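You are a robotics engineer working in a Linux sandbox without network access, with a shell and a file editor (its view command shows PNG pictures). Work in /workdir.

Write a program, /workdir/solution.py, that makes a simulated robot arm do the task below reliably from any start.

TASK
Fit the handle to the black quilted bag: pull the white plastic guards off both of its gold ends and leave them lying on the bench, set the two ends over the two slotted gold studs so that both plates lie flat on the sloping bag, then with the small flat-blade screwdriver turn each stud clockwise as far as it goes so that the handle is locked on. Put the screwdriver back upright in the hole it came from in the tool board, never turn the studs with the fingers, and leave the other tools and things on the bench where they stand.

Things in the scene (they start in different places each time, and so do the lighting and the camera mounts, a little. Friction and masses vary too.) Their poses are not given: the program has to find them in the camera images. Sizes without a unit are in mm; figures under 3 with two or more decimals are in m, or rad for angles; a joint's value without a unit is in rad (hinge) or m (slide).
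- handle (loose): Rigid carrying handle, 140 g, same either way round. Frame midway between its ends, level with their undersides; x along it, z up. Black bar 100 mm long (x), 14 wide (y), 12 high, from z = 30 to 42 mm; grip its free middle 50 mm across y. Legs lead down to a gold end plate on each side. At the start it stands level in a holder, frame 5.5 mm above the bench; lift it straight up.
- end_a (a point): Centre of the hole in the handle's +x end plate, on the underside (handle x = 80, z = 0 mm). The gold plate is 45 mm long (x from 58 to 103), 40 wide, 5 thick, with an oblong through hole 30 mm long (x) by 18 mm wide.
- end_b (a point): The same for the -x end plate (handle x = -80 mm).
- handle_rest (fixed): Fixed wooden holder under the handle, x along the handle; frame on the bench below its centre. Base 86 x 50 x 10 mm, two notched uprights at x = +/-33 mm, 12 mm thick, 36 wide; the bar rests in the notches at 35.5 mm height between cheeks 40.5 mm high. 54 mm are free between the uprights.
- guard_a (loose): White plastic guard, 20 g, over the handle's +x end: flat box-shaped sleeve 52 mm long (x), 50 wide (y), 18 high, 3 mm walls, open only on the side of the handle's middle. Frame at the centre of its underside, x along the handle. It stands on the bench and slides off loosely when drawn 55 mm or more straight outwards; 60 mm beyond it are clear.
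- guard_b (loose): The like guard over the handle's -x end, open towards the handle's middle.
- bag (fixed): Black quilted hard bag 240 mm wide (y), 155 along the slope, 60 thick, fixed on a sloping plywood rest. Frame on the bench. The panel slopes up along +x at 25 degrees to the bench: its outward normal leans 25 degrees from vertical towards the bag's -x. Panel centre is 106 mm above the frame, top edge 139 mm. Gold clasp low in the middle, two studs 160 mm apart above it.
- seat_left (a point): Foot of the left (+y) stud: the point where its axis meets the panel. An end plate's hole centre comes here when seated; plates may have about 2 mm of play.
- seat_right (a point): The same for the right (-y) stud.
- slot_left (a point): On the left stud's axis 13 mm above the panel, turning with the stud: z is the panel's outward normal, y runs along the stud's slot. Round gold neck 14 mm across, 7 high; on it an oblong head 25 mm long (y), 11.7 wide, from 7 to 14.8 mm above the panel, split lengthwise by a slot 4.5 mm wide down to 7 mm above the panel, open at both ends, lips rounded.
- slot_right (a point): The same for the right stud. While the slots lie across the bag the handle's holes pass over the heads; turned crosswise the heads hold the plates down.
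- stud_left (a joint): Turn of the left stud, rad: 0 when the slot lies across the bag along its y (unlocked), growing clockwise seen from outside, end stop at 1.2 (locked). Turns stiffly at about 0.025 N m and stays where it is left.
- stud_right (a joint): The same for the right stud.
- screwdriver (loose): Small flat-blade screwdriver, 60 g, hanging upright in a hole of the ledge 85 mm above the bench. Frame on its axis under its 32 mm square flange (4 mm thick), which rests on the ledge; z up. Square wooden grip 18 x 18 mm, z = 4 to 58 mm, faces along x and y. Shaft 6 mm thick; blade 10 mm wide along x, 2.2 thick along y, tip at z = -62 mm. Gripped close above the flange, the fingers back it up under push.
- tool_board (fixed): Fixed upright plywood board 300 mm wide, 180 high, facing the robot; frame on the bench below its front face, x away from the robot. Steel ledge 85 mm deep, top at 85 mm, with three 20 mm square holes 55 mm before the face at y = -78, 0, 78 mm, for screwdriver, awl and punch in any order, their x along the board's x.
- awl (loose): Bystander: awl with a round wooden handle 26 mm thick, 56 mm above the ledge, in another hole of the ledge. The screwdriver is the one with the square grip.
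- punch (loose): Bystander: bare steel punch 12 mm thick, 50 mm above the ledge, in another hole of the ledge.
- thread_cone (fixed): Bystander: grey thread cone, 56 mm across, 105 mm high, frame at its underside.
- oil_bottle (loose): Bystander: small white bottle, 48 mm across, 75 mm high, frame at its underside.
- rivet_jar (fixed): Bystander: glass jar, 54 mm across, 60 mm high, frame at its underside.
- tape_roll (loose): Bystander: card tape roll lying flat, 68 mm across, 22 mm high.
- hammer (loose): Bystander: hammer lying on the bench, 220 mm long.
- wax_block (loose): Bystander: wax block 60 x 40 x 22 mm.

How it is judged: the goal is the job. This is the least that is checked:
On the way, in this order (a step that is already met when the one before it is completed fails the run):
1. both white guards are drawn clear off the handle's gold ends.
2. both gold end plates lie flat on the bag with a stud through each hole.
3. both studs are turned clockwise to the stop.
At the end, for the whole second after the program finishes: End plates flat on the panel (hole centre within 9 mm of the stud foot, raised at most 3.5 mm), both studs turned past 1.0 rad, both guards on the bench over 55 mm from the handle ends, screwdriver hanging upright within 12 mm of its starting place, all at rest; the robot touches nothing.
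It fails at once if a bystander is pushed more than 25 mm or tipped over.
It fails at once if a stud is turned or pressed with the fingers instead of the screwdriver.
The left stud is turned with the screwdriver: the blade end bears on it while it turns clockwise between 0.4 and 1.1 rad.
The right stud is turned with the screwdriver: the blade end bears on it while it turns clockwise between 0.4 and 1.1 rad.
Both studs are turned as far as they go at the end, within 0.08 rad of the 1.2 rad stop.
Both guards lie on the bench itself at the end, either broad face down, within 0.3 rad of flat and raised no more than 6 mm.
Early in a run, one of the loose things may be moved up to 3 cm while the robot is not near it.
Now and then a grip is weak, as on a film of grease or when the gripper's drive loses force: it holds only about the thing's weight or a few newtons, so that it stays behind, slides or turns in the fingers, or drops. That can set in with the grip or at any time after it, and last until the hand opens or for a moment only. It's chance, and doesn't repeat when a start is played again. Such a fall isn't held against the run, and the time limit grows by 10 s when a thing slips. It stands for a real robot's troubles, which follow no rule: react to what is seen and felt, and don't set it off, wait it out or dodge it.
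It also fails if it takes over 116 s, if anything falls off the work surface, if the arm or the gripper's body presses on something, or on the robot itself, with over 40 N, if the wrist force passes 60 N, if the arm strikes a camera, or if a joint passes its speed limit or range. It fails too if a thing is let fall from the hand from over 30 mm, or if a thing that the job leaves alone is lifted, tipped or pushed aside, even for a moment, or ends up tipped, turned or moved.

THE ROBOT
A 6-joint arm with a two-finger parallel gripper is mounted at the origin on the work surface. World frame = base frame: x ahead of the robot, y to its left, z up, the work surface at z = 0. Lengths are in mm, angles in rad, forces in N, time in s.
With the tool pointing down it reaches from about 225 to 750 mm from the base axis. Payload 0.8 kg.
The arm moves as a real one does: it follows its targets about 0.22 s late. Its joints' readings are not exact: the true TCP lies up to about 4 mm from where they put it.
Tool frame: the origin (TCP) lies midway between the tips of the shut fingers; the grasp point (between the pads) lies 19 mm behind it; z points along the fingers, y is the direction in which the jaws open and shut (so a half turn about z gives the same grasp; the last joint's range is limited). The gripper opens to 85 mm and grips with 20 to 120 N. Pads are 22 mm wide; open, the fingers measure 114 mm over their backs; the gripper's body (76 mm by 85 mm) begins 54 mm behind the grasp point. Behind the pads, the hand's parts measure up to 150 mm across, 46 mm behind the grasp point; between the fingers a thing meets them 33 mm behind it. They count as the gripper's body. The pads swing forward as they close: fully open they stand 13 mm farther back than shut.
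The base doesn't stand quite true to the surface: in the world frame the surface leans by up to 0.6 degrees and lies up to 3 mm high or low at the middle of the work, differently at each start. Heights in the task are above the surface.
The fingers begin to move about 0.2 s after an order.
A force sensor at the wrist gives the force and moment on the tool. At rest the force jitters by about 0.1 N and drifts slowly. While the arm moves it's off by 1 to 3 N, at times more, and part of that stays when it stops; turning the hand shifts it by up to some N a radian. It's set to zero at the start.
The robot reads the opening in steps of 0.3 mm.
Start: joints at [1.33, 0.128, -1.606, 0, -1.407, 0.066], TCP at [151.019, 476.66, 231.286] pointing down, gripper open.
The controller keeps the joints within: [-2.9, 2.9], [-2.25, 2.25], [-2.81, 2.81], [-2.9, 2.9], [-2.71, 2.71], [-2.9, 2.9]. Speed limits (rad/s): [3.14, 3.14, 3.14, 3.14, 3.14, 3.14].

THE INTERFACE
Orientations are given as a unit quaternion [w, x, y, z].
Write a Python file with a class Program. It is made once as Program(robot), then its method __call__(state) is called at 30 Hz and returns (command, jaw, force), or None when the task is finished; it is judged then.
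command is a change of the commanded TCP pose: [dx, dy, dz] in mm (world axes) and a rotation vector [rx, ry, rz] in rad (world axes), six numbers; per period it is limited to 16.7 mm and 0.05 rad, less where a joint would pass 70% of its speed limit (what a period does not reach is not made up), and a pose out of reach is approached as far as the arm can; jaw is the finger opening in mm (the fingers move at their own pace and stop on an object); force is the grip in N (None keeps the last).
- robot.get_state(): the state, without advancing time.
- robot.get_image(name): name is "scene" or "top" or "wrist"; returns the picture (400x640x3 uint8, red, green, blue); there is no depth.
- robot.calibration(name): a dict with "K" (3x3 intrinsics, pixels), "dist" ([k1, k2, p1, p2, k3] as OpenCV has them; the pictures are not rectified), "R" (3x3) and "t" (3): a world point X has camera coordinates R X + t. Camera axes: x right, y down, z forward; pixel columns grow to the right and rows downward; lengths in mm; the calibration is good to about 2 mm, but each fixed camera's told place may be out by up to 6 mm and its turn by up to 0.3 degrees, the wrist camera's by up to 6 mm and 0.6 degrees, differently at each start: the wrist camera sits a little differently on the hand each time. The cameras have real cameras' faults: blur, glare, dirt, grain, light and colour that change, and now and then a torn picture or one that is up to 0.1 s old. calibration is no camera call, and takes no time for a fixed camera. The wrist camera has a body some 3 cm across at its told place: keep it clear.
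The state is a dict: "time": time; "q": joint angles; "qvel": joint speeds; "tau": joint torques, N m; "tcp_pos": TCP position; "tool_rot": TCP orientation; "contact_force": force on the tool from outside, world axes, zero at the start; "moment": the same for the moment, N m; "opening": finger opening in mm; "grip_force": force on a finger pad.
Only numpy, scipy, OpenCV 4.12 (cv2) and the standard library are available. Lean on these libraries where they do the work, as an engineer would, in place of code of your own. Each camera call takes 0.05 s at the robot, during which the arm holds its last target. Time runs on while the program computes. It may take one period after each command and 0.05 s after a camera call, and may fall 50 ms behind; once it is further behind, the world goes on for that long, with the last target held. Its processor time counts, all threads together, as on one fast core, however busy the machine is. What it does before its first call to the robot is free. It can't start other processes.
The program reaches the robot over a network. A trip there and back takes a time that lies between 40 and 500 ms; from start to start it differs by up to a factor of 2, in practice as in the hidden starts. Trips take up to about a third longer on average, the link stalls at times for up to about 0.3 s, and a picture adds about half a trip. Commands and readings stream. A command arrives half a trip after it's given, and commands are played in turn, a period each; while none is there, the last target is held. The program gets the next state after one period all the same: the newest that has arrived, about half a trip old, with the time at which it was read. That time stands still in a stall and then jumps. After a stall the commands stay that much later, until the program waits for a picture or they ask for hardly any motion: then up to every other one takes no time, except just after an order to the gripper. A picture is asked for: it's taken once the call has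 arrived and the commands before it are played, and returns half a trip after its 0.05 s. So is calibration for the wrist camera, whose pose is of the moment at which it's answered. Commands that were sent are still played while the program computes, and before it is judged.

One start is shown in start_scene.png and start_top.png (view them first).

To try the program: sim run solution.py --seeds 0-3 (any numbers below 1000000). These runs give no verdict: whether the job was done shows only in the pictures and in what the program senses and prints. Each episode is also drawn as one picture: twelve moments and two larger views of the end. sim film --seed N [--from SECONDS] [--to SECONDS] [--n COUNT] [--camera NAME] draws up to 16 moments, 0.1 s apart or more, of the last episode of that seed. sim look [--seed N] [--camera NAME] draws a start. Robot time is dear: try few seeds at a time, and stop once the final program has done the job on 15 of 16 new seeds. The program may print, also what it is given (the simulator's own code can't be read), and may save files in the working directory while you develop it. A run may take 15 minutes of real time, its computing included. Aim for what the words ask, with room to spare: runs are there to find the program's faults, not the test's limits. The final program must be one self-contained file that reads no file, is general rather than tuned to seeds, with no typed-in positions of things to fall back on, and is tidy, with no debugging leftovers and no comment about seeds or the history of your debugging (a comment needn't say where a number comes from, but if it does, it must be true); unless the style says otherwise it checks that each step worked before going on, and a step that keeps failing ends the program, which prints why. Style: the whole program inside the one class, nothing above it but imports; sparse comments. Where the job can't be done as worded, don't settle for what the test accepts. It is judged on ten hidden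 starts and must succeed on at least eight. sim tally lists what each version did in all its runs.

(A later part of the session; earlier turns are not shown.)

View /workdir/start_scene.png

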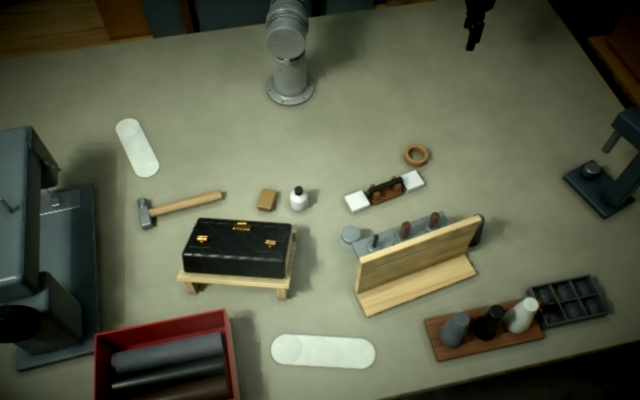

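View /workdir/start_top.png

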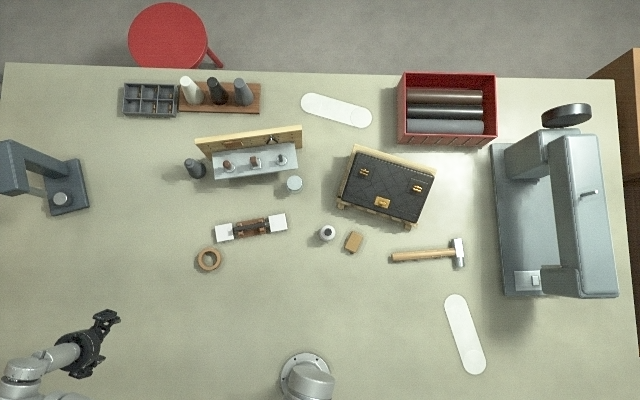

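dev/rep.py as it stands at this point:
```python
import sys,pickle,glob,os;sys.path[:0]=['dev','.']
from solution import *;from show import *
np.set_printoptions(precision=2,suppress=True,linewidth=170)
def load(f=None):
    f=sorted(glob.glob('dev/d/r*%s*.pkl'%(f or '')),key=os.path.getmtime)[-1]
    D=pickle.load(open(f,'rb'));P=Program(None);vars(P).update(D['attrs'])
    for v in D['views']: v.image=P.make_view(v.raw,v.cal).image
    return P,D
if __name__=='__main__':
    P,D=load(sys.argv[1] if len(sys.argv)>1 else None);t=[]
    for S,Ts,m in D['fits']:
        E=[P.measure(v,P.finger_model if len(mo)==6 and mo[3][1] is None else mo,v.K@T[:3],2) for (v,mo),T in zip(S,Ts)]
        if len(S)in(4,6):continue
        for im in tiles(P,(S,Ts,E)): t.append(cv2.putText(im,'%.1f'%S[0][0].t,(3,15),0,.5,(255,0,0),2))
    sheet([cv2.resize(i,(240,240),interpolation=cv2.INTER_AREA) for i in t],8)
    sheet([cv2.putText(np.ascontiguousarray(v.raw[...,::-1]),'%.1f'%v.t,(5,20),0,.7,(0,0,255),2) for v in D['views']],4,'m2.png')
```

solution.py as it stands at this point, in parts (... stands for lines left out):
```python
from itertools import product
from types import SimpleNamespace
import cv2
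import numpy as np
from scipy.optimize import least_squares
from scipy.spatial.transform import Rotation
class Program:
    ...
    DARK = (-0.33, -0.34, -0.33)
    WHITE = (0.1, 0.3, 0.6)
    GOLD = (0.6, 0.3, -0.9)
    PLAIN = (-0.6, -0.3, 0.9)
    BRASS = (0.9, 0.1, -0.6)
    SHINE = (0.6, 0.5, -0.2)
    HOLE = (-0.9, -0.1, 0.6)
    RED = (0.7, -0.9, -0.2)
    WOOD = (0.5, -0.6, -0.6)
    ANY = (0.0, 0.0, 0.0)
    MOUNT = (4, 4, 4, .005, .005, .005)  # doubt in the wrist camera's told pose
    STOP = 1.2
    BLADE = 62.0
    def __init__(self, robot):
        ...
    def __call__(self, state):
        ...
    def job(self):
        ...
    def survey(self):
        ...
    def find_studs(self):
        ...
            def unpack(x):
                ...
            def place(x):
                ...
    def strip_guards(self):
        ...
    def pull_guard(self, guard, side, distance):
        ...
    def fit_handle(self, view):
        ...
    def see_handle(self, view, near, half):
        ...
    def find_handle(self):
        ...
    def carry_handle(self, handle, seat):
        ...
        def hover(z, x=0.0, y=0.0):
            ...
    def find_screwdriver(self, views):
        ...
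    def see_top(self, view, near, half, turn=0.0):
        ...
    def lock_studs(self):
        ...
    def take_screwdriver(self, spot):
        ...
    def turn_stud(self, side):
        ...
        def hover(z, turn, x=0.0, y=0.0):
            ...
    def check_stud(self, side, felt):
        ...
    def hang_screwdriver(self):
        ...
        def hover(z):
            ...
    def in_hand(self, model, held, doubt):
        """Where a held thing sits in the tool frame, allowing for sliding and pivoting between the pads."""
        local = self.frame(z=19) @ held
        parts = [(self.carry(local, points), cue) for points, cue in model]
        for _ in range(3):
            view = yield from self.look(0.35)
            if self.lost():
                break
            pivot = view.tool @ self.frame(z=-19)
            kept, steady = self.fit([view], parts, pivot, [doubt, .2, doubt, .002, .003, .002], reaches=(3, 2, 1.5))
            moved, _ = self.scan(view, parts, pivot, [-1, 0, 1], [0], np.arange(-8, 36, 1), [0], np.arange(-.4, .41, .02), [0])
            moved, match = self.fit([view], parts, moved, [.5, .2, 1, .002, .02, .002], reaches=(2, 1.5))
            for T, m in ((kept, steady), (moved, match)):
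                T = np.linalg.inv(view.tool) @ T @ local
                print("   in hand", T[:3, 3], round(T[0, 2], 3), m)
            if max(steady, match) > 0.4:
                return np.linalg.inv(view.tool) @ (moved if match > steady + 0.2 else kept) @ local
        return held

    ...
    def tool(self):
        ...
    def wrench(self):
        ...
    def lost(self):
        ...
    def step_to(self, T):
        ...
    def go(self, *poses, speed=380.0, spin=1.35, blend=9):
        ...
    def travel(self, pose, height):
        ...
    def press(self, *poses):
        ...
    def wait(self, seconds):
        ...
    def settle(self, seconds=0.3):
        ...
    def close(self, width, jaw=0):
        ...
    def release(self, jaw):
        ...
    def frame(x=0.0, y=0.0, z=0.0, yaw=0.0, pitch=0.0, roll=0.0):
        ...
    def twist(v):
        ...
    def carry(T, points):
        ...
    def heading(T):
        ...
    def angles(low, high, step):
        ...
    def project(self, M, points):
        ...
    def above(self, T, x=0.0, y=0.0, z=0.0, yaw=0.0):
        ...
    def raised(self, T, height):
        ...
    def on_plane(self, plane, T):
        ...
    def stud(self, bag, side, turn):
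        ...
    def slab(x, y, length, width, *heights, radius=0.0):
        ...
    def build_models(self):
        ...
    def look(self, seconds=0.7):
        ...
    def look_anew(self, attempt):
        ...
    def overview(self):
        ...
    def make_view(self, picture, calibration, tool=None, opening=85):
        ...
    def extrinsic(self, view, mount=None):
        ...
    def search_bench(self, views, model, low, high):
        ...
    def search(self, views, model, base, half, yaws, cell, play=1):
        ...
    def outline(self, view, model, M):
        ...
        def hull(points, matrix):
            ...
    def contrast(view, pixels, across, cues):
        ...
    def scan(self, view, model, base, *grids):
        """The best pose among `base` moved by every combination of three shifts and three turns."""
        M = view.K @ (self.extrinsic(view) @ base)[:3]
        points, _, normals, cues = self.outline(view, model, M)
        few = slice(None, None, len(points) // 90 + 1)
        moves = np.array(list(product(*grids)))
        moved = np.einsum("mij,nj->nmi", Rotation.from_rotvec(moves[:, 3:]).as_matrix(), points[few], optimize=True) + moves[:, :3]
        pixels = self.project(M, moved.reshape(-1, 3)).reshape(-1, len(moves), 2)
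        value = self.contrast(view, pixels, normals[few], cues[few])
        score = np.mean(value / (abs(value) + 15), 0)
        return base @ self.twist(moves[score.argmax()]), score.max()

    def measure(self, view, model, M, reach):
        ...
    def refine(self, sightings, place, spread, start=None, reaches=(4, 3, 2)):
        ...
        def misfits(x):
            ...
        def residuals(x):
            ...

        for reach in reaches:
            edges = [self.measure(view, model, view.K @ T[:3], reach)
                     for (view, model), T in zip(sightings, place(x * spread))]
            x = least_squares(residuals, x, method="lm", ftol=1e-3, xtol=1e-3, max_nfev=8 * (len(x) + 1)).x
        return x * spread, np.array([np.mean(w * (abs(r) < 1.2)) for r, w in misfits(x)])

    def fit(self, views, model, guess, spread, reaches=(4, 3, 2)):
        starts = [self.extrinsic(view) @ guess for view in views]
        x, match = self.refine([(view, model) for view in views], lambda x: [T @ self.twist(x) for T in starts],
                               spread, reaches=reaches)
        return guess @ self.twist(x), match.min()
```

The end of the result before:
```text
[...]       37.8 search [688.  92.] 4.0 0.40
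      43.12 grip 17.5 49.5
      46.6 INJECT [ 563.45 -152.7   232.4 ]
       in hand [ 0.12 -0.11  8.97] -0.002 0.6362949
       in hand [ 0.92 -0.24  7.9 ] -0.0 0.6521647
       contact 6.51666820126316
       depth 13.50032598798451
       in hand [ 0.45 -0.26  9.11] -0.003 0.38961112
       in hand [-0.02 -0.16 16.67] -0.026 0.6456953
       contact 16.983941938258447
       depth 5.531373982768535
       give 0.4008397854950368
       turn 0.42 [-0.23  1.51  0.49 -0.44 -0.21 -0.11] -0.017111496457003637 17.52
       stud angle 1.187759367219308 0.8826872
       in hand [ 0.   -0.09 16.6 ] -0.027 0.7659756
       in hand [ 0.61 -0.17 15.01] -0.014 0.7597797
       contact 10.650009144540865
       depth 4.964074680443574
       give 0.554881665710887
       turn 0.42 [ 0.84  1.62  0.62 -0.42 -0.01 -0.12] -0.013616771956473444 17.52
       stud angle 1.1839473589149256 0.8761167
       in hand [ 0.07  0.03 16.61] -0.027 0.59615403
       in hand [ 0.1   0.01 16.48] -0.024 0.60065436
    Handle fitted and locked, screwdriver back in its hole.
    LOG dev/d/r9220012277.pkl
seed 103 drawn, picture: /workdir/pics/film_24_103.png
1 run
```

```bash
cd /workdir; python3 - <<'E'
import sys;sys.path.insert(0,'dev')
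from rep import *
P,D=load('811653');p=None
for st,T,j in D['log']:
    g=(round(st['opening']),round(st['grip_force']/5))
    if 28<st['time']<39 and g!=p and st['opening']<15:print('%.2f'%st['time'],round(st['opening'],1),round(st['grip_force'],1),T[:3,3])
    p=g
E
cp solution.py dev/verbose.py
python3 - <<'E'
import re
s=open('solution.py').read()
s=s.replace('''            for T, m in ((kept, steady), (moved, match)):
                T = np.linalg.inv(view.tool) @ T @ local
''','')
s=re.sub(r'\n *print\("   .*','',s)
open('solution.py','w').write(s)
E
cat solution.py | head -420; awk 'length>120{print FILENAME": "FNR": "length}' solution.py
```

```text
29.13 13.1 52.3 [444.64 217.76  23.15]
29.16 13.1 52.8 [444.64 217.76  23.15]
29.94 13.1 52.1 [444.64 217.85  47.9 ]
31.43 13.7 17.4 [538.2  -26.52 194.61]
31.51 13.7 12.2 [545.68 -46.07 195.38]
31.53 12.8 55.2 [549.43 -55.84 195.77]
37.80 12.8 57.7 [ 631.36 -214.94  139.33]
38.33 12.8 56.8 [ 631.36 -214.94  139.33]
from itertools import product
from types import SimpleNamespace

import cv2
import numpy as np
from scipy.optimize import least_squares
from scipy.spatial.transform import Rotation


class Program:
    """Fits the handle to the bag and locks it on. Poses are 4x4 matrices in mm."""

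    # Edge cues: weights of red, green and blue whose sum is higher inside an outline than outside.
    DARK = (-0.33, -0.34, -0.33)
    WHITE = (0.1, 0.3, 0.6)
    GOLD = (0.6, 0.3, -0.9)
    PLAIN = (-0.6, -0.3, 0.9)
    BRASS = (0.9, 0.1, -0.6)
    SHINE = (0.6, 0.5, -0.2)
    HOLE = (-0.9, -0.1, 0.6)
    RED = (0.7, -0.9, -0.2)
    WOOD = (0.5, -0.6, -0.6)
    ANY = (0.0, 0.0, 0.0)

    MOUNT = (4, 4, 4, .005, .005, .005)  # doubt in the wrist camera's told pose
    STOP = 1.2
    BLADE = 62.0

    def __init__(self, robot):
        self.robot = robot
        self.jaw, self.force = 85.0, 40.0
        self.width = None
        self.build_models()
        self.steps = self.job()

    def __call__(self, state):
        self.state = state
        try:
            return next(self.steps), self.jaw, self.force
        except StopIteration:
            return None
        except RuntimeError as why:
            print("Stopped:", why)
            return None

    # ---- the job

    def job(self):
        views = yield from self.survey()
        yield from self.find_studs()
        view = yield from self.strip_guards()
        yield from self.fit_handle(view)
        yield from self.find_screwdriver(views)
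        yield from self.lock_studs()
        print("Handle fitted and locked, screwdriver back in its hole.")

    def survey(self):
        """Place the wrist camera on the hand by the open fingers, and find bag and handle roughly."""
        self.target = self.park = self.tool()
        self.lens = self.robot.calibration("wrist")
        for attempt in range(4):
            view = self.first = yield from self.look(0)
            self.mount = self.told = np.linalg.inv(view.E @ view.tool)
            shifts = np.arange(-9, 9.1, 1)
            hand, _ = self.scan(view, self.finger_model, view.tool, shifts, shifts, shifts, [0], [0], [0])
            self.tweak, match = self.refine([(view, self.finger_model)], lambda x: [np.linalg.inv(self.twist(x) @ self.told)],
                                            self.MOUNT, start=np.r_[(np.linalg.inv(hand) @ view.tool)[:3, 3], 0, 0, 0])
            if match[0] > (0.6 if attempt < 2 else 0.4):
                break
        else:
            raise RuntimeError("the wrist camera does not show the fingers clearly")
        self.mount = self.twist(self.tweak) @ self.told
        bag_model = [(self.carry(self.panel, points), cue) for points, cue in self.bag_model]
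        for _ in range(3):
            views = self.overview()
            bag, score = self.search_bench(views, bag_model, -60, 60)
            self.holder, other = self.search_bench(views, self.holder_model, 0, 180)
            if min(score, other) > 0.3:
                self.bag = bag @ self.panel
                return views
        raise RuntimeError("the fixed cameras do not show the bag and the handle")

    def find_studs(self):
        """Fit the bag, the studs' angles and the camera mount together to three close views."""
        start = self.above(self.bag, -55, -20, 105)
        yield from self.go(self.raised(start @ self.frame(-30, -150), 250), start, speed=450)
        for attempt in range(3):
            view = yield from self.look_anew(attempt)
            guess, _ = self.search([view], self.bag_model, self.bag, (30, 30), self.angles(-6, 6, 1.5), 1.5)
            x, seen = np.r_[self.tweak, np.zeros(8)], []

            def unpack(x):
                return self.twist(x[:6]) @ self.told, guess @ self.twist(x[6:12]), x[12:]

            def place(x):
                mount, bag, turns = unpack(x)
                parts = [self.stud(bag, 0, turns[0]), self.stud(bag, 1, turns[1]), bag]
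                cameras = {id(view): self.extrinsic(view, mount) for view, _, part in seen if part == 2}
                return [cameras[id(view)] @ parts[part] for view, _, part in seen] + [np.linalg.inv(mount)]

            for y, sides in ((None, (0, 1)), (-125, (1,)), (10, (0,))):
                if y is not None:
                    yield from self.go(self.above(self.bag, -10, y, 70, np.pi / 2))
                    view = yield from self.look()
                seen += [(view, self.stud_model, side) for side in sides] + [(view, self.clasp_model, 2)]
                x, match = self.refine([item[:2] for item in seen] + [(self.first, self.finger_model)], place,
                                       self.MOUNT + (10, 10, 5, .006, .006, .05, .08, .08),
                                       start=x, reaches=(5, 3, 2) if y is None else (3, 2))
                self.mount, self.bag, self.turns = unpack(x)
            if match.mean() > 0.5:
                return
            yield from self.go(start)
        raise RuntimeError("the studs cannot be located well enough")

    def strip_guards(self):
        """Pull the guards off; returns the view that shows both clear of the handle."""
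        pose = self.above(self.holder, 25, 0, 175)
        yield from self.travel(pose, 220)
        for attempt in range(3):
            view = yield from self.look_anew(attempt)
            holder, _ = self.search([view], self.holder_model, self.holder, (42, 42), self.angles(-8, 8, 2), 1.5)
            holder, match = self.fit([view], self.holder_model, holder, [5, 5, 3, .005, .005, .05])
            if match > 0.35:
                break
        else:
            raise RuntimeError("the handle is not seen in its holder")
        self.holder = holder
        for aside in (0, 30, -30, 0, 30, -30):
            cleared = 0
            for side in (1, -1):
                guard, _ = self.search([view], self.guard_model, holder @ self.frame(115 * side), (39, 12), self.angles(-12, 12, 3), 1.5)
                guard, match = self.fit([view], self.guard_model, guard, [3, 3, .2, .001, .001, .03])
                drawn = abs((np.linalg.inv(holder) @ guard)[0, 3]) - 84
                if match > 0.3 and drawn > 54:
                    cleared += 1
                elif match > 0.3:
                    yield from self.pull_guard(guard, side, 58 - drawn)
            if cleared == 2:
                return view
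            self.jaw = 85
            yield from self.go(pose @ self.frame(y=aside))
            view = yield from self.look()
        raise RuntimeError("the guards do not come off")

    def pull_guard(self, guard, side, distance):
        # Held by its inner end, so that the fingers stay within the space that the guard has passed.
        grip = self.above(guard, -21 * side, 0, 4)
        end = self.frame(*(self.holder[:3, 0] * side * distance + (0, 0, 0.7))) @ grip
        self.jaw, self.force = 59, 25
        yield from self.go(self.raised(grip, 70), self.raised(grip, 30), grip, speed=(350, 250, 90))
        if (yield from self.close(50, 42)):
            self.width = None
            yield from self.go(end, speed=100)
            yield from self.wait(0.1)
        yield from self.release(59)
        yield from self.go(self.raised(self.target, 70), speed=250)

    def fit_handle(self, view):
        seat = self.bag @ self.frame(yaw=np.pi / 2)
        ends = np.array([[80.0, 0, 0], [-80, 0, 0]])
        handle = self.see_handle(view, self.holder @ self.frame(z=5.5), 12)
        for _ in range(4):
            if handle is None:
                handle = yield from self.find_handle()
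            arrived = yield from self.carry_handle(handle, seat)
            self.jaw, handle = 85, None
            if arrived:
                yield from self.go(self.above(seat, -10, 0, 150))
                for attempt in range(3):
                    handle = self.see_handle((yield from self.look_anew(attempt)), seat, 15)
                    if handle is not None and abs(self.carry(np.linalg.inv(seat) @ handle, ends) - ends).max() < 5.5:
                        return
        raise RuntimeError("the handle does not get seated on the studs")

    def see_handle(self, view, near, half):
        guess, _ = self.search([view], self.bare_model, near, (half, half), self.angles(-half, half, 1.5), 1.5)
        handle, match = self.fit([view], self.handle_model, guess, [3, 3, 4, .005, .03, .03], reaches=(6, 4, 3, 2))
        return handle if match > 0.45 else None

    def find_handle(self):
        """Look for a handle that has slipped: in its holder, else standing on the bench or on the bag."""
        self.jaw = 85
        spots = [self.holder @ self.frame(z=5.5)]
        for _ in range(2):
            for spot in spots:
                if not -1 < self.heading(spot) - np.arctan2(spot[1, 3], spot[0, 3]) < np.pi - 1:
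                    spot = spot @ self.frame(yaw=np.pi)
                yield from self.travel(self.above(spot, 0, 0, 165), 230)
                for attempt in range(2):
                    handle = self.see_handle((yield from self.look_anew(attempt)), spot, 21)
                    if handle is not None:
                        return handle
            yield from self.travel(self.park, 230)
            yield from self.wait(0.3)
            views = self.overview()
            bench, score = self.search_bench(views, self.bare_model, 0, 180)
            found = [(self.frame(z=self.holder[2, 3]) @ bench, score),
                     self.search(views, self.bare_model, self.bag @ self.frame(-32), (80, 100), self.angles(0, 180, 4), 4, play=3)]
            spots = [spot for spot, _ in sorted(found, key=lambda item: -item[1])]
        raise RuntimeError("the handle has fallen and is not found standing on its plates")

    def carry_handle(self, handle, seat):
        """Take the handle to the studs and let it go; False if it is lost on the way there."""
        grip, held = self.above(handle, z=17), self.frame(z=17, roll=np.pi)

        def hover(z, x=0.0, y=0.0):
            return seat @ self.frame(x, y, z) @ np.linalg.inv(held)

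        self.jaw, self.force = 34, 50
        yield from self.go(grip @ self.frame(z=-50), grip, speed=(300, 110))
        arrived = yield from self.close(13)
        if arrived:
            arrived = yield from self.go(grip @ self.frame(z=-40), self.raised(grip, 185), self.raised(hover(75), 195), hover(45),
                                         speed=(100, 250, 320, 150), blend=15)
        if arrived:
            for x, y in ((0, 0), (0, 0), (2, 0), (-2, 0), (0, 2), (0, -2)):
                held = yield from self.in_hand(self.handle_model, held, 1.0)
                if self.lost():
                    break
                yield from self.go(hover(18, x, y), speed=90)
                yield from self.press(hover(-1, x, y), hover(-4, x, y))
                if self.lost() or (np.linalg.inv(seat) @ self.target @ held)[2, 3] < 7:
                    break
                yield from self.go(hover(45), speed=90)
            else:
                raise RuntimeError("the end plates do not pass over the studs")
        yield from self.release(40)
        yield from self.go(self.target @ self.frame(z=-40), speed=150)
        return arrived

    def find_screwdriver(self, views):
        """The screwdriver is the tool on the ledge whose top is a square."""
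        board, score = self.search_bench(views, self.board_model, -60, 60)
        for attempt in range(3):
            if attempt or score < 0.36:
                yield from self.go(self.raised(self.target, 250), self.above(self.frame(620, 0, 330)))
                board, _ = self.search_bench(views + [(yield from self.look())], self.board_model, -60, 60)
            yield from self.travel(self.above(board, -100, (-15, 25, -55)[attempt], 220), 230)
            view = yield from self.look()
            board, _ = self.search([view], self.board_model[1:], board, (36, 36), self.angles(-8, 8, 2), 2)
            board = self.frame(z=self.holder[2, 3] - board[2, 3]) @ board
            board, _ = self.fit([view], self.ledge_model, board, [5, 5, 1.5, .004, .004, .05])
            tops = [self.see_top(view, board @ self.frame(-55, y, 85), 7) for y in (-78, 0, 78)]
            for top, _ in sorted(tops, key=lambda item: -item[1])[:2]:
                yield from self.go(self.above(top, -35, 0, 110))
                for retry in range(3):
                    self.home, match = self.see_top((yield from self.look_anew(retry)), top, 5)
                    if match > 0.58:
                        return
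        raise RuntimeError("the screwdriver cannot be told from the other tools")

    def see_top(self, view, near, half, turn=0.0):
        shifts = np.arange(-half, half + 0.1, 0.7)
        guess, _ = self.scan(view, self.top_model, near, shifts, shifts, [0], [0], [0], np.arange(-turn, turn + 0.01, 0.1))
        return self.fit([view], self.top_model, guess, [1, 1, .3, .001, .001, .01 + turn / 4], reaches=(2, 1.5))

    def lock_studs(self):
        todo, spot = [0, 1], self.home
        for _ in range(4):
            if (yield from self.take_screwdriver(spot)):
                for side in list(todo):
                    if not (yield from self.turn_stud(side)):
                        break
                    todo.remove(side)
            spot = yield from self.hang_screwdriver()
            if not todo:
                return
        raise RuntimeError("a stud does not reach its stop")

    def take_screwdriver(self, spot):
        grip = self.above(spot, z=9)
        self.held = self.frame(z=9, roll=np.pi)
        self.jaw, self.force = 38, 50
        yield from self.go(self.raised(grip, 170), grip, speed=(300, 110))
        return (yield from self.close(17.6)) and (yield from self.go(self.raised(grip, 180), self.raised(grip, 250), speed=(130, 250), blend=15))

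    def turn_stud(self, side):
        """Turn one stud to its stop; False if the screwdriver has to be gripped anew."""
        def hover(z, turn, x=0.0, y=0.0):
            origin = self.stud(self.bag, side, turn) @ self.frame(yaw=np.pi / 2) @ self.frame(x, y, z + self.BLADE)
            return origin @ np.linalg.inv(self.held)

        start = self.turns[side]
        yield from self.go(hover(80, start), hover(55, start), speed=(320, 150), blend=15)
        for y, limit in ((0, 11.3), (1.5, 11.3), (-1.5, 11.3), (0, 13)):
            self.held = yield from self.in_hand(self.driver_model, self.held, 0.2)
            if self.lost() or self.state["grip_force"] < 10 or self.held[2, 3] > 25 or abs(self.held[0, 2]) > 0.12:
                return False
            yield from self.go(hover(17.5, start, 0, y), speed=110)
            yield from self.press(hover(6, start, 0, y), hover(3.5, start, 0, y))
            depth = (np.linalg.inv(self.bag) @ self.target @ self.held @ self.frame(z=-self.BLADE))[2, 3]
            if depth < limit:
                break
            yield from self.go(hover(45, start), speed=120)
        else:
            return False
        depth += 1.2
        yield from self.go(hover(depth, start, 0, y), hover(depth, self.STOP + 0.15), speed=30, spin=0.9)
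        yield from self.settle(0.3)
        # Give way to the side load across the slot, so that the blade turns about the stud's own axis.
        across = self.stud(self.bag, side, self.STOP)[:3, 0]
        give = self.frame(*(across * np.clip(across @ (self.state["contact_force"] - self.unloaded) / 6, -1.2, 1.2)))
        free, felt = self.wrench()[5], False
        for beyond in (0.42, 0.52, 0.62):
            yield from self.go(give @ hover(depth, self.STOP + beyond), spin=0.5, blend=5)
            yield from self.settle()
            felt = free - self.wrench()[5] > 0.05
            if felt:
                break
        loose = self.STOP + 0.08
        yield from self.go(give @ hover(depth, loose), give @ hover(26, loose), hover(60, self.STOP, -45),
                           speed=(60, 60, 150), spin=0.9)
        locked = yield from self.check_stud(side, felt)
        yield from self.go(hover(80, self.STOP, -45), speed=200)
        return locked

    def check_stud(self, side, felt):
        """Whether a stud stands at its stop; if no picture shows it clearly, whether the stop was felt."""
        locked, shifts = felt, np.arange(-2, 2.1, .5)
        for attempt in range(3):
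            view = yield from self.look_anew(attempt)
            stud, _ = self.scan(view, self.stud_model, self.stud(self.bag, side, 0.6),
                                shifts, shifts, [0], [0], [0], np.arange(-0.8, 0.8, 0.04))
            stud, match = self.fit([view], self.stud_model, stud, [.7, .7, .2, .001, .001, .05], reaches=(2, 1.5))
            if match > 0.45:
                self.turns[side] = -self.heading(np.linalg.inv(self.bag) @ stud)
                locked = self.turns[side] > self.STOP - (0.06 if felt else 0.03)
                if locked or not felt:
                    break
        return locked

    def hang_screwdriver(self):
        """Put the screwdriver back, or check that it has stayed there; returns where it hangs."""
        def hover(z):
            T = self.above(self.home)
            T[:3, 3] -= T[:3, :3] @ (self.held @ [0, 0, -z, 1])[:3]
            return T

        if self.width and not self.lost():
            yield from self.go(self.raised(self.target, 265), hover(170), hover(self.BLADE + 50), speed=(250, 320, 200), blend=15)
            for _ in range(3):
                self.held = yield from self.in_hand(self.driver_model, self.held, 0.2)
                if self.lost():
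                    break
                yield from self.go(hover(self.BLADE + 4), speed=120)
                if not (yield from self.press(hover(self.BLADE - 4))):
                    yield from self.go(hover(6 + 16 * abs(self.held[0, 2])), speed=100)
                    yield from self.press(hover(-0.5))
                    break
                yield from self.go(hover(self.BLADE + 40), speed=100)
            else:
                raise RuntimeError("the screwdriver does not enter its hole")
        yield from self.release(38)
        yield from self.go(self.raised(self.target, 175), speed=200)
        yield from self.travel(self.above(self.home, -35, 0, 110), 240)
        for attempt in range(3):
            spot, match = self.see_top((yield from self.look_anew(attempt)), self.home, 8, 0.3)
            if match > 0.45:
                return spot
        raise RuntimeError("the screwdriver has fallen and is not in its hole")

    def in_hand(self, model, held, doubt):
        """Where a held thing sits in the tool frame, allowing for sliding and pivoting between the pads."""
        local = self.frame(z=19) @ held
        parts = [(self.carry(local, points), cue) for points, cue in model]
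        for _ in range(3):
            view = yield from self.look(0.35)
            if self.lost():
                break
            pivot = view.tool @ self.frame(z=-19)
            kept, steady = self.fit([view], parts, pivot, [doubt, .2, doubt, .002, .003, .002], reaches=(3, 2, 1.5))
            moved, _ = self.scan(view, parts, pivot, [-1, 0, 1], [0], np.arange(-8, 36, 1), [0], np.arange(-.4, .41, .02), [0])
            moved, match = self.fit([view], parts, moved, [.5, .2, 1, .002, .02, .002], reaches=(2, 1.5))
            if max(steady, match) > 0.4:
                return np.linalg.inv(view.tool) @ (moved if match > steady + 0.2 else kept) @ local
        return held

    # ---- motion

    def tool(self):
        T = np.eye(4)
        T[:3, :3] = Rotation.from_quat(self.state["tool_rot"], scalar_first=True).as_matrix()
        T[:3, 3] = self.state["tcp_pos"]
        return T

    def wrench(self):
        R = self.target[:3, :3]
        return np.r_[R.T @ self.state["contact_force"], R.T @ self.state["moment"]]

    def lost(self):
        return self.width is not None and self.state["opening"] < self.width - 6

    def step_to(self, T):
        turn = Rotation.from_matrix(T[:3, :3] @ self.target[:3, :3].T).as_rotvec()
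        command, self.target = np.r_[T[:3, 3] - self.target[:3, 3], turn], T
        return command

    def go(self, *poses, speed=380.0, spin=1.35, blend=9):
        """Move through poses with rounded corners, at a speed for each leg; stops with False if the load is lost."""
        legs, last = [], self.target
        for pose, pace in zip(poses, np.broadcast_to(speed, len(poses))):
            shift, turn = pose[:3, 3] - last[:3, 3], Rotation.from_matrix(pose[:3, :3] @ last[:3, :3].T).as_rotvec()
            legs.append((shift, turn, int(30 * max(np.linalg.norm(shift) / pace, np.linalg.norm(turn) / spin)) + 1))
            last = pose
        ticks = np.array([leg[2] for leg in legs])
        window = np.hanning(blend + 2)[1:-1]
        rates = [np.convolve(rate, window / window.sum()) for rate in np.repeat(np.diag(1 / ticks), ticks, axis=1)]
        origin = self.target
        for shares in np.cumsum(rates, axis=1).T:
            if self.lost():
                break
            T = origin.copy()
            for (shift, turn, _), share in zip(legs, shares):
                T[:3, 3] += share * shift
                T[:3, :3] = cv2.Rodrigues(share * turn)[0] @ T[:3, :3]
            yield self.step_to(T)
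        return not self.lost()

    def travel(self, pose, height):
        """Move to a pose, keeping the TCP at least at `height` on the way if it is far."""
solution.py: 66: 126
solution.py: 131: 137
solution.py: 198: 131
solution.py: 213: 130
solution.py: 254: 123
solution.py: 275: 145
solution.py: 340: 130
solution.py: 372: 127
solution.py: 519: 121
solution.py: 557: 121
solution.py: 598: 125
solution.py: 604: 121
solution.py: 610: 126
solution.py: 640: 139
solution.py: 674: 131
```

```bash
cd /workdir; python3 - <<'E'
import re
s=open('solution.py').read()
def rep(a,b):
    global s
    assert s.count(a)>=1,a
    s=s.replace(a,b)
def cut(a,b,new):
    global s
    i=s.index(a);j=s.index(b,i) if b else len(s);s=s[:i]+new+s[j:]
rep("    STOP = 1.2\n    BLADE = 62.0\n","    STOP = 1.2  # a stud's end stop, rad\n    BLADE = 62.0  # from the screwdriver's flange to its tip\n")
rep("        self.width = None\n        self.build","        self.width = None  # of the thing in the fingers\n        self.build")
rep("""        print("Handle fitted and locked, screwdriver back in its hole.")""","""        print("Done: handle locked on, screwdriver back; studs last seen at %.2f and %.2f rad." % tuple(self.turns))""")
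cut("            self.tweak, match = self.refine","            if match[0]","""            self.tweak, match = self.refine(
                [(view, self.finger_model)], lambda x: [np.linalg.inv(self.twist(x) @ self.told)],
                self.MOUNT, start=np.r_[(np.linalg.inv(hand) @ view.tool)[:3, 3], 0, 0, 0])
""")
rep("holder @ self.frame(115 * side), (39, 12), self.angles","holder @ self.frame(115 * side), (39, 12),\n                                       self.angles")
rep("""            self.width = None
            yield from self.go(end""","""            yield from self.go(end""")
rep("""        # Held by its inner end, so that the fingers stay within the space that the guard has passed.""","""        # Held by its inner end, which keeps the fingers away from whatever lies beside its path.""")
rep("""        for aside in (0, 30, -30, 0, 30, -30):
            cleared = 0
""","""        for attempt, aside in enumerate((0, 30, -30, 0, 30, -30)):
            cleared = 0
""")
rep("""                return view
            self.jaw = 85""","""                return view
            if attempt:
                print("A guard was not yet seen clear of the handle.")
            self.jaw = 85""")
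rep("""        self.jaw = 85
        spots =""","""        print("Looking for the handle again.")
        self.jaw = 85
        spots =""")
cut("            found = [(self.frame","            spots = [spot for","""            found = [(self.frame(z=self.holder[2, 3]) @ bench, score),
                     self.search(views, self.bare_model, self.bag @ self.frame(-32), (80, 100),
                                 self.angles(0, 180, 4), 4, play=3)]
""")
rep("self.raised(grip, 185), self.raised(hover(75), 195), hover(45),\n                                         speed","self.raised(grip, 185), self.raised(hover(75), 195),\n                                         hover(45), speed")
rep("""        guess, _ = self.scan(view, self.top_model, near, shifts, shifts, [0], [0], [0], np.arange(-turn, turn + 0.01, 0.1))""","""        turns = np.arange(-turn, turn + 0.01, 0.1)
        guess, _ = self.scan(view, self.top_model, near, shifts, shifts, [0], [0], [0], turns)""")
rep("""        return (yield from self.close(17.6)) and (yield from self.go(self.raised(grip, 180), self.raised(grip, 250), speed=(130, 250), blend=15))""","""        if not (yield from self.close(17.6)):
            return False
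        return (yield from self.go(self.raised(grip, 180), self.raised(grip, 260), speed=(130, 250), blend=15))""")
rep("""            if not todo:
                return
""","""            if not todo:
                return
            print("Gripping the screwdriver anew.")
""")
rep("hover(self.BLADE + 50), speed","hover(self.BLADE + 50),\n                               speed")
rep("pivot, [-1, 0, 1], [0], np.arange(-8, 36, 1), [0], np.arange","pivot,\n                                 [-1, 0, 1], [0], np.arange(-8, 36, 1), [0], np.arange")
rep("""                return np.linalg.inv(view.tool) @ (moved if match > steady + 0.2 else kept) @ local
""","""                seen = np.linalg.inv(view.tool) @ (moved if match > steady + 0.2 else kept) @ local
                if np.linalg.norm(seen[:3, 3] - held[:3, 3]) > 4:
                    print("The load has slid %.0f mm in the fingers." % np.linalg.norm(seen[:3, 3] - held[:3, 3]))
                return seen
""")
rep("""            if attempt or score < 0.36:
""","""            if attempt or score < 0.36:  # add a wrist view from high over the middle of the bench
""")
s=s.replace("self.fit([view], ","self.fit(view, ")
cut("    def fit(self",None,'''    def fit(self, view, model, guess, spread, reaches=(4, 3, 2)):
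        start = self.extrinsic(view) @ guess
        x, match = self.refine([(view, model)], lambda x: [start @ self.twist(x)], spread, reaches=reaches)
        return guess @ self.twist(x), match[0]
''')
rep("        return base @ self.twist(moves[score.argmax()]), score.max()","        return base @ self.twist(moves[score.argmax()])")
s=re.sub(r"(\w+), _ = self\.scan\(",r"\1 = self.scan(",s)
rep("self.stud(self.bag, side, 0.6),\n                                shifts","self.stud(self.bag, side, 0.6),\n                             shifts")
rep("pivot,\n                                 [-1","pivot,\n                              [-1")
open('solution.py','w').write(s)
E
sed -n '425,$p' solution.py; awk 'length>120{print FNR": "length}' solution.py
```

```text
                break
            T = origin.copy()
            for (shift, turn, _), share in zip(legs, shares):
                T[:3, 3] += share * shift
                T[:3, :3] = cv2.Rodrigues(share * turn)[0] @ T[:3, :3]
            yield self.step_to(T)
        return not self.lost()

    def travel(self, pose, height):
        """Move to a pose, keeping the TCP at least at `height` on the way if it is far."""
        far = np.linalg.norm(pose[:2, 3] - self.target[:2, 3]) > 100
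        yield from self.go(*([self.raised(self.target, height), self.raised(pose, height)] if far else []), pose)

    def press(self, *poses):
        """Creep through poses, stopping at each; on contact, stay where it was met and return True."""
        yield from self.settle(0.25)
        self.unloaded = np.array(self.state["contact_force"])
        free = max(self.wrench()[2], -4)
        for pose in poses:
            for command in self.go(pose, speed=8, blend=1):
                yield command
                if free - self.wrench()[2] > 5:
                    break
            else:
                yield from self.settle(0.25)
            if free - self.wrench()[2] > 3:
                back = (np.linalg.inv(self.target) @ self.tool())[2, 3]
                yield from self.go(self.target @ self.frame(z=min(back, 0)), speed=100, blend=1)
                return True
        return False

    def wait(self, seconds):
        for _ in range(round(30 * seconds)):
            yield np.zeros(6)

    def settle(self, seconds=0.3):
        """Hold still, then fetch a state that was read after every command had been played."""
        yield from self.wait(seconds)
        self.robot.calibration("wrist")
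        self.state = self.robot.get_state()

    def close(self, width, jaw=0):
        """Grip something of the given width; a grip that feels weak is made anew."""
        for _ in range(3):
            yield from self.wait(0.15)
            self.jaw = jaw
            yield from self.settle(0.65)
            if abs(self.state["opening"] - width) > 3:
                break
            if self.state["grip_force"] > self.force / 2:
                self.width = width
                return True
            yield from self.release(width + 8)
        return False

    def release(self, jaw):
        self.jaw, self.width = jaw, None
        yield from self.wait(0.5)

    # ---- geometry

    @staticmethod
    def frame(x=0.0, y=0.0, z=0.0, yaw=0.0, pitch=0.0, roll=0.0):
        T = np.eye(4)
        T[:3, :3] = Rotation.from_euler("ZYX", [yaw, pitch, roll]).as_matrix()
        T[:3, 3] = x, y, z
        return T

    @staticmethod
    def twist(v):
        T = np.eye(4)
        T[:3, :3] = cv2.Rodrigues(np.array(v[3:6], float))[0]
        T[:3, 3] = v[:3]
        return T

    @staticmethod
    def carry(T, points):
        return points @ T[:3, :3].T + T[:3, 3]

    @staticmethod
    def heading(T):
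        return np.arctan2(T[1, 0], T[0, 0])

    @staticmethod
    def angles(low, high, step):
        return np.radians(np.arange(low, high + step / 2, step))

    def project(self, M, points):
        p = self.carry(M, points)
        return p[:, :2] / p[:, 2:]

    def above(self, T, x=0.0, y=0.0, z=0.0, yaw=0.0):
        """The tool pose that points down the z axis of T."""
        return T @ self.frame(x, y, z, yaw, roll=np.pi)

    def raised(self, T, height):
        return self.frame(z=max(height - T[2, 3], 0)) @ T

    def on_plane(self, plane, T):
        local = np.linalg.inv(plane) @ T
        return plane @ self.frame(local[0, 3], local[1, 3], 0, self.heading(local))

    def stud(self, bag, side, turn):
        return bag @ self.twist([0, (80, -80)[side], 0, 0, 0, -turn])

    @staticmethod
    def slab(x, y, length, width, *heights, radius=0.0):
        """Corners of an upright prism over a rectangle with rounded corners, anticlockwise."""
        ring = [(x + sx * (length / 2 - radius) + radius * np.cos(a), y + sy * (width / 2 - radius) + radius * np.sin(a))
                for k, (sx, sy) in enumerate([(1, 1), (-1, 1), (-1, -1), (1, -1)])
                for a in np.linspace(k, k + 1, 5 if radius else 1) * np.pi / 2]
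        return np.array([(*p, z) for z in heights for p in ring])

    def build_models(self):
        """Each model lists convex parts, nearest first; a part without a cue only hides others."""
        slab = self.slab

        self.finger_model = [(slab(0, y, 26, 30, -50, -70), None) for y in (-50, 50)]
        self.finger_model += [(slab(0, y, 14, 8, -19, -50), None) for y in (-53, 53)]
        self.finger_model += [(np.vstack([slab(0, y, 17, 6.8, -13), slab(0, y, 20.3, 6.8, -13.7),
                                          slab(0, y, 21.6, 6.8, -15.5, -50)]), self.DARK) for y in (-45.9, 45.9)]

        # The bag's frame lies on the panel midway between the studs, x up the slope.
        self.panel = self.frame(z=119.5, pitch=-np.radians(25))
        self.bag_model = [(slab(-72, 0, 26, 42, 2), self.GOLD), (slab(0, 80, 12, 25, 13), self.GOLD),
                          (slab(0, -80, 12, 25, 13), self.GOLD), (slab(-32, 0, 155, 240, -3), self.DARK)]
        self.clasp_model = [(slab(-72, 0, 26.4, 42.7, 1.5), self.BRASS)]
        self.stud_model = [(slab(x, 0, 2.8, 24.2, 13.5, radius=1.3), self.SHINE) for x in (-4.05, 4.05)]

        self.guard_model = [(slab(0, 0, 52, 50, 18), self.WHITE)]
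        self.holder_model = [(slab(0, 0, 104, 14, 46), self.DARK), (slab(0, 0, 86, 50, 10), self.RED)]
        self.holder_model += [(slab(x, 0, 52, 50, 18), self.WHITE) for x in (-84, 84)]
        self.bare_model = [(slab(0, 0, 104, 14, 41), self.DARK)]
        self.handle_model = [(slab(0, 0, 104, 14, 31, 41), None), (slab(0, 0, 122, 20, 5, 30), None)]
        for side in (-1, 1):
            hole = (slab(80 * side, 0, 30, 18, 5), self.HOLE)
            self.bare_model += [hole, (slab(80.5 * side, 0, 45, 40, 5), self.BRASS)]
            self.handle_model += [hole, (slab(80.5 * side, 0, 45, 40, 0, 5), self.BRASS)]

        self.board_model = [(slab(7.5, 0, 15, 300, 180), self.GOLD)]
        self.board_model += [(slab(-55, y, 18, 18, 135), self.DARK) for y in (-78, 0, 78)]
        self.board_model += [(slab(-42.5, 0, 85, 250, 85), self.PLAIN)]
        self.ledge_model = [(slab(-42.5, 0, 85, 250, 85), self.ANY)]
        self.top_model = [(slab(0, 0, 17.6, 17.6, 56, radius=2.2), self.WOOD)]
        grip = np.vstack([slab(0, 0, 17.6, 17.6, 5.5, 54.7, radius=2.5), slab(0, 0, 11.6, 11.6, 58)])
        self.driver_model = [(grip, self.ANY), (slab(0, 0, 32, 32, 4), self.ANY), (slab(0, 0, 32, 32, 0), self.ANY),
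                             (slab(0, 0, 6, 6, 0, -48, radius=2.9), self.ANY), (slab(0, 0, 10, 2.2, -48, -62), self.ANY)]

    # ---- vision

    def look(self, seconds=0.7):
        yield from self.wait(seconds)
        picture = self.robot.get_image("wrist")
        self.state = self.robot.get_state()
        return self.make_view(picture, self.lens, self.tool(), self.state["opening"])

    def look_anew(self, attempt):
        """Later attempts step aside first, out of the way of glare and of dirt on the lens."""
        if attempt:
            yield from self.go(self.target @ self.frame(-8, (-40, 75)[attempt - 1]), speed=200)
        return (yield from self.look())

    def overview(self):
        return [self.make_view(self.robot.get_image(name), self.robot.calibration(name)) for name in ("top", "scene")]

    def make_view(self, picture, calibration, tool=None, opening=85):
        K, E = np.array(calibration["K"], float), np.eye(4)
        E[:3, :3], E[:3, 3] = calibration["R"], calibration["t"]
        image = cv2.undistort(picture, K, np.array(calibration["dist"], float)).astype(np.float32)
        return SimpleNamespace(image=cv2.GaussianBlur(image, (0, 0), 0.8), K=K, E=E, tool=tool, opening=opening)

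    def extrinsic(self, view, mount=None):
        if view.tool is None:
            return view.E
        return np.linalg.inv(view.tool @ (self.mount if mount is None else mount))

    def search_bench(self, views, model, low, high):
        """Search all of the bench that the arm can reach in front of it."""
        return self.search(views, model, self.frame(480), (280, 500), self.angles(low, high, 4), 4, play=3)

    def search(self, views, model, base, half, yaws, cell, play=1):
        """Best pose in the plane of `base` for a model of flat parts, by voting on edges in plan views."""
        nx, ny = (2 * np.array(half) / cell).astype(int) + 1
        marks = []
        for ring, cue in model:
            for a, b in zip(ring, np.roll(ring, -1, 0)):
                count = int(np.ceil(np.linalg.norm(b - a) / (4 * cell)))
                marks += [(a + (b - a) * (k + 0.5) / count, np.arctan2(a[0] - b[0], b[1] - a[1]), cue) for k in range(count)]
        pad = int(max(np.hypot(*p[:2]) for p, _, _ in marks) / cell) + 2
        x0, y0 = -np.array(half) - pad * cell
        votes = np.zeros((len(yaws), nx, ny), np.float32)
        for view in views:
            M, own, fields = view.K @ (self.extrinsic(view) @ base)[:3], np.zeros_like(votes), {}
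            channels = {cue: cv2.transform(view.image, np.array([cue], np.float32)) for cue in {cue for _, cue in model}}
            for p, angle, cue in marks:
                z = round(p[2] / (2 * cell)) * 2 * cell
                if (z, cue) not in fields:
                    H = M @ [[0, cell, x0], [cell, 0, y0], [0, 0, z], [0, 0, 1]]
                    plan = cv2.warpPerspective(channels[cue], H, (ny + 2 * pad, nx + 2 * pad),
                                               flags=cv2.INTER_LINEAR | cv2.WARP_INVERSE_MAP, borderMode=cv2.BORDER_REPLICATE)
                    gy, gx = (cv2.Sobel(plan, -1, 1 - k, k, scale=-1 / 8) for k in (0, 1))
                    size = cv2.magnitude(gx, gy)
                    size += 1.5 + 2 * np.median(size[::5, ::5])
                    fields[z, cue] = gx / size, gy / size
                gx, gy = fields[z, cue]
                for plane, yaw in zip(own, yaws):
                    c, s = np.cos(yaw), np.sin(yaw)
                    i, j = pad + round((c * p[0] - s * p[1]) / cell), pad + round((s * p[0] + c * p[1]) / cell)
                    cv2.scaleAdd(gx[i:i + nx, j:j + ny], np.cos(angle + yaw), plane, plane)
                    cv2.scaleAdd(gy[i:i + nx, j:j + ny], np.sin(angle + yaw), plane, plane)
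            for total, plane in zip(votes, own):
                total += 0.8 * cv2.dilate(plane, np.ones((play, play))) + 0.2 * plane
        k, i, j = np.unravel_index(votes.argmax(), votes.shape)
        pose = base @ self.frame(cell * i - half[0], cell * j - half[1], 0, yaws[k])
        return pose, votes[k, i, j] / len(marks) / len(views)

    def outline(self, view, model, M):
        """Visible silhouette samples: model points, pixels, outward normals and cues."""
        def hull(points, matrix):
            pixels = self.project(matrix, points)
            order = cv2.convexHull(pixels.astype(np.float32), returnPoints=False).ravel()
            side = np.roll(pixels[order], -1, 0) - pixels[order]
            length = np.linalg.norm(side, axis=1) + 1e-9
            return points[order], pixels[order], side[:, ::-1] * (1, -1) / length[:, None], length

        fingers, found = [], []
        if view.tool is not None and model is not self.finger_model:
            gap, back = view.opening / 2, -13 * (view.opening / 85) ** 2
            for side in (-1, 1):
                for part in (self.slab(0, side * (gap + 7.5), 22, 15, back, -45), self.slab(0, side * (gap + 27), 32, 54, back - 42, -66)):
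                    fingers.append(hull(part, view.K @ np.linalg.inv(self.mount)[:3]))
        hulls = [hull(points, M) for points, _ in model]
        for i, ((ring, pixels, normals, length), (_, cue)) in enumerate(zip(hulls, model)):
            if cue is None:
                continue
            ends = np.cumsum(length)
            along = np.arange(1, ends[-1], np.clip(ends[-1] / 60, 2, 5))
            k = np.searchsorted(ends, along)
            at = ring[k] + (np.roll(ring, -1, 0) - ring)[k] * (1 - (ends[k] - along) / length[k])[:, None]
            uv = self.project(M, at)
            keep = np.all((uv > 6) & (uv < np.array(view.image.shape[1::-1]) - 7), 1)
            alike = [hulls[j] for j in range(i + 1, len(model)) if model[j][1] == cue != self.ANY]
            for _, corners, outward, _ in fingers + hulls[:i] + alike:
                keep &= (uv @ outward.T - np.sum(corners * outward, 1)).max(1) > 1
            found.append(np.c_[at, uv, normals[k], np.tile(cue, (len(k), 1))][keep])
        return np.split(np.vstack(found), [3, 5, 7], axis=1)

    @staticmethod
    def contrast(view, pixels, across, cues):
        """How strongly each row of pixels lies on an edge of its cue, measured over +-across."""
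        inner, outer = (cv2.remap(view.image, (pixels + side * across[:, None]).astype(np.float32), None,
                                  cv2.INTER_LINEAR, borderMode=cv2.BORDER_REPLICATE) for side in (-1, 1))
        step, free = inner - outer, ~cues.any(1)
        value = np.einsum("ijk,ik->ij", step, cues.astype(np.float32))
        value[free] = np.linalg.norm(step[free], axis=2) / np.sqrt(3)
        return value

    def scan(self, view, model, base, *grids):
        """The best pose among `base` moved by every combination of three shifts and three turns."""
        M = view.K @ (self.extrinsic(view) @ base)[:3]
        points, _, normals, cues = self.outline(view, model, M)
        few = slice(None, None, len(points) // 90 + 1)
        moves = np.array(list(product(*grids)))
        moved = np.einsum("mij,nj->nmi", Rotation.from_rotvec(moves[:, 3:]).as_matrix(), points[few], optimize=True) + moves[:, :3]
        pixels = self.project(M, moved.reshape(-1, 3)).reshape(-1, len(moves), 2)
        value = self.contrast(view, pixels, normals[few], cues[few])
        score = np.mean(value / (abs(value) + 15), 0)
        return base @ self.twist(moves[score.argmax()])

    def measure(self, view, model, M, reach):
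        """The picture's edges next to a model's silhouette, within `reach` pixels along its normals."""
        points, uv, normals, cues = self.outline(view, model, M)
        if len(points) < 6:
            return None
        steps = np.arange(-reach - 0.5, reach + 0.6, 0.5)
        fall = self.contrast(view, uv[:, None] + normals[:, None] * steps[:, None], 0.5 * normals, cues)
        peak = (fall[:, 1:-1] >= fall[:, :-2]) & (fall[:, 1:-1] >= fall[:, 2:])
        k = 1 + np.argmax(peak * fall[:, 1:-1] / (1 + (steps[1:-1] / reach) ** 2), 1)
        rows = np.arange(len(k))
        a, b, c = (fall[rows, k + d] for d in (-1, 0, 1))
        offset = steps[k] + np.clip(0.25 * (c - a) / np.maximum(2 * b - a - c, 1e-6), -0.25, 0.25)
        strength = np.maximum(b, 0) * peak[rows, k - 1]
        return points, normals, np.sum(uv * normals, 1) + offset, strength ** 2 / (strength ** 2 + 4 ** 2)

    def refine(self, sightings, place, spread, start=None, reaches=(4, 3, 2)):
        """Fit parameters of prior `spread`; place(x) gives the camera-frame pose of each (view, model) sighting.

        Returns the parameters and, for each sighting, the share of its silhouette that lies on an edge.
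        """
        spread = np.array(spread, float)
        x = np.zeros(len(spread)) if start is None else start / spread

        def misfits(x):
            for (view, _), T, edge in zip(sightings, place(x * spread), edges):
                if edge is None:
                    yield np.zeros(1), np.zeros(1)
                else:
                    yield np.sum(self.project(view.K @ T[:3], edge[0]) * edge[1], 1) - edge[2], edge[3]

        def residuals(x):
            return np.concatenate([x] + [np.arcsinh(2 * r) * w * 5 / np.sqrt(len(w) + 30) for r, w in misfits(x)])

        for reach in reaches:
            edges = [self.measure(view, model, view.K @ T[:3], reach)
                     for (view, model), T in zip(sightings, place(x * spread))]
            x = least_squares(residuals, x, method="lm", ftol=1e-3, xtol=1e-3, max_nfev=8 * (len(x) + 1)).x
        return x * spread, np.array([np.mean(w * (abs(r) < 1.2)) for r, w in misfits(x)])

    def fit(self, view, model, guess, spread, reaches=(4, 3, 2)):
        start = self.extrinsic(view) @ guess
        x, match = self.refine([(view, model)], lambda x: [start @ self.twist(x)], spread, reaches=reaches)
        return guess @ self.twist(x), match[0]
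533: 121
571: 121
612: 125
618: 121
624: 126
654: 139
688: 131
```

```bash
cd /workdir; python3 - <<'E'
s=open('solution.py').read()
def rep(a,b):
    global s
    assert s.count(a)==1,a
    s=s.replace(a,b)
i=s.index("    def on_plane");s=s[:i]+s[s.index("    def stud(",i):]
rep("radius * np.cos(a), y + sy","radius * np.cos(a),\n                 y + sy")
rep("radius=2.9), self.ANY), (slab","radius=2.9), self.ANY),\n                             (slab")
rep("a[1]), cue) for k","a[1]), cue)\n                          for k")
rep("""            channels = {cue: cv2.transform(view.image, np.array([cue], np.float32)) for cue in {cue for _, cue in model}}""","""            channels = {cue: cv2.transform(view.image, np.array([cue], np.float32)) for cue in cues}""")
rep("        marks = []\n","        marks, cues = [], {cue for _, cue in model}\n")
rep("cv2.WARP_INVERSE_MAP, borderMode","cv2.WARP_INVERSE_MAP,\n                                               borderMode")
rep("back, -45), self.slab","back, -45),\n                             self.slab")
rep("""        moved = np.einsum("mij,nj->nmi", Rotation.from_rotvec(moves[:, 3:]).as_matrix(), points[few], optimize=True)""","""        turns = Rotation.from_rotvec(moves[:, 3:]).as_matrix()
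        moved = np.einsum("mij,nj->nmi", turns, points[few], optimize=True)""")
rep("        slab = self.slab\n\n","        slab = self.slab\n")
rep("is higher inside an outline than outside.\n","is higher inside an outline than outside.\n    # ANY takes a step of any colour.\n")
open('solution.py','w').write(s)
E
awk 'length>120{print FNR": "length}' solution.py; sim run solution.py --seeds 200-207
```

```text
seed 200: ran (79.63 s, 1.95 s of it while the program computed)
  peaks (forces smoothed over 0.04 s; joint_speed as a share of its limit): {'wrist_N': 18.7, 'joint_speed': 0.54}
  printed:
    Done: handle locked on, screwdriver back; studs last seen at 1.21 and 1.21 rad.
seed 201: ran (79.05 s, 1.77 s of it while the program computed)
  peaks (forces smoothed over 0.04 s; joint_speed as a share of its limit): {'wrist_N': 18.83, 'joint_speed': 0.57}
  printed:
    Done: handle locked on, screwdriver back; studs last seen at 1.20 and 1.19 rad.
seed 202: ran (79.58 s, 1.75 s of it while the program computed)
  peaks (forces smoothed over 0.04 s; joint_speed as a share of its limit): {'wrist_N': 12.08, 'joint_speed': 0.63}
  printed:
    Done: handle locked on, screwdriver back; studs last seen at 1.20 and 1.19 rad.
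seed 203: ran (82.32 s, 2.09 s of it while the program computed)
  peaks (forces smoothed over 0.04 s; joint_speed as a share of its limit): {'wrist_N': 16.16, 'joint_speed': 0.53}
  printed:
    Done: handle locked on, screwdriver back; studs last seen at 1.20 and 1.20 rad.
seed 204: ran (81.07 s, 1.69 s of it while the program computed)
  peaks (forces smoothed over 0.04 s; joint_speed as a share of its limit): {'wrist_N': 19.12, 'joint_speed': 0.55}
  printed:
    Done: handle locked on, screwdriver back; studs last seen at 1.20 and 1.19 rad.
seed 205: ran (82.43 s, 1.86 s of it while the program computed)
  peaks (forces smoothed over 0.04 s; joint_speed as a share of its limit): {'wrist_N': 10.04, 'joint_speed': 0.57}
  printed:
    Done: handle locked on, screwdriver back; studs last seen at 1.20 and 1.19 rad.
seed 206: ran (81.68 s, 1.8 s of it while the program computed)
  peaks (forces smoothed over 0.04 s; joint_speed as a share of its limit): {'wrist_N': 16.3, 'joint_speed': 0.59}
  printed:
    Done: handle locked on, screwdriver back; studs last seen at 1.19 and 1.22 rad.
seed 207: ran (79.61 s, 1.49 s of it while the program computed)
  peaks (forces smoothed over 0.04 s; joint_speed as a share of its limit): {'wrist_N': 12.75, 'joint_speed': 0.6}
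  printed:
    Done: handle locked on, screwdriver back; studs last seen at 1.19 and 1.19 rad.
seed 200 drawn, picture: /workdir/pics/film_32_200.png
seed 201 drawn, picture: /workdir/pics/film_32_201.png
seed 202 drawn, picture: /workdir/pics/film_32_202.png
seed 203 drawn, picture: /workdir/pics/film_32_203.png
seed 204 drawn, picture: /workdir/pics/film_32_204.png
seed 205 drawn, picture: /workdir/pics/film_32_205.png
seed 206 drawn, picture: /workdir/pics/film_32_206.png
seed 207 drawn, picture: /workdir/pics/film_32_207.png
8 run
```

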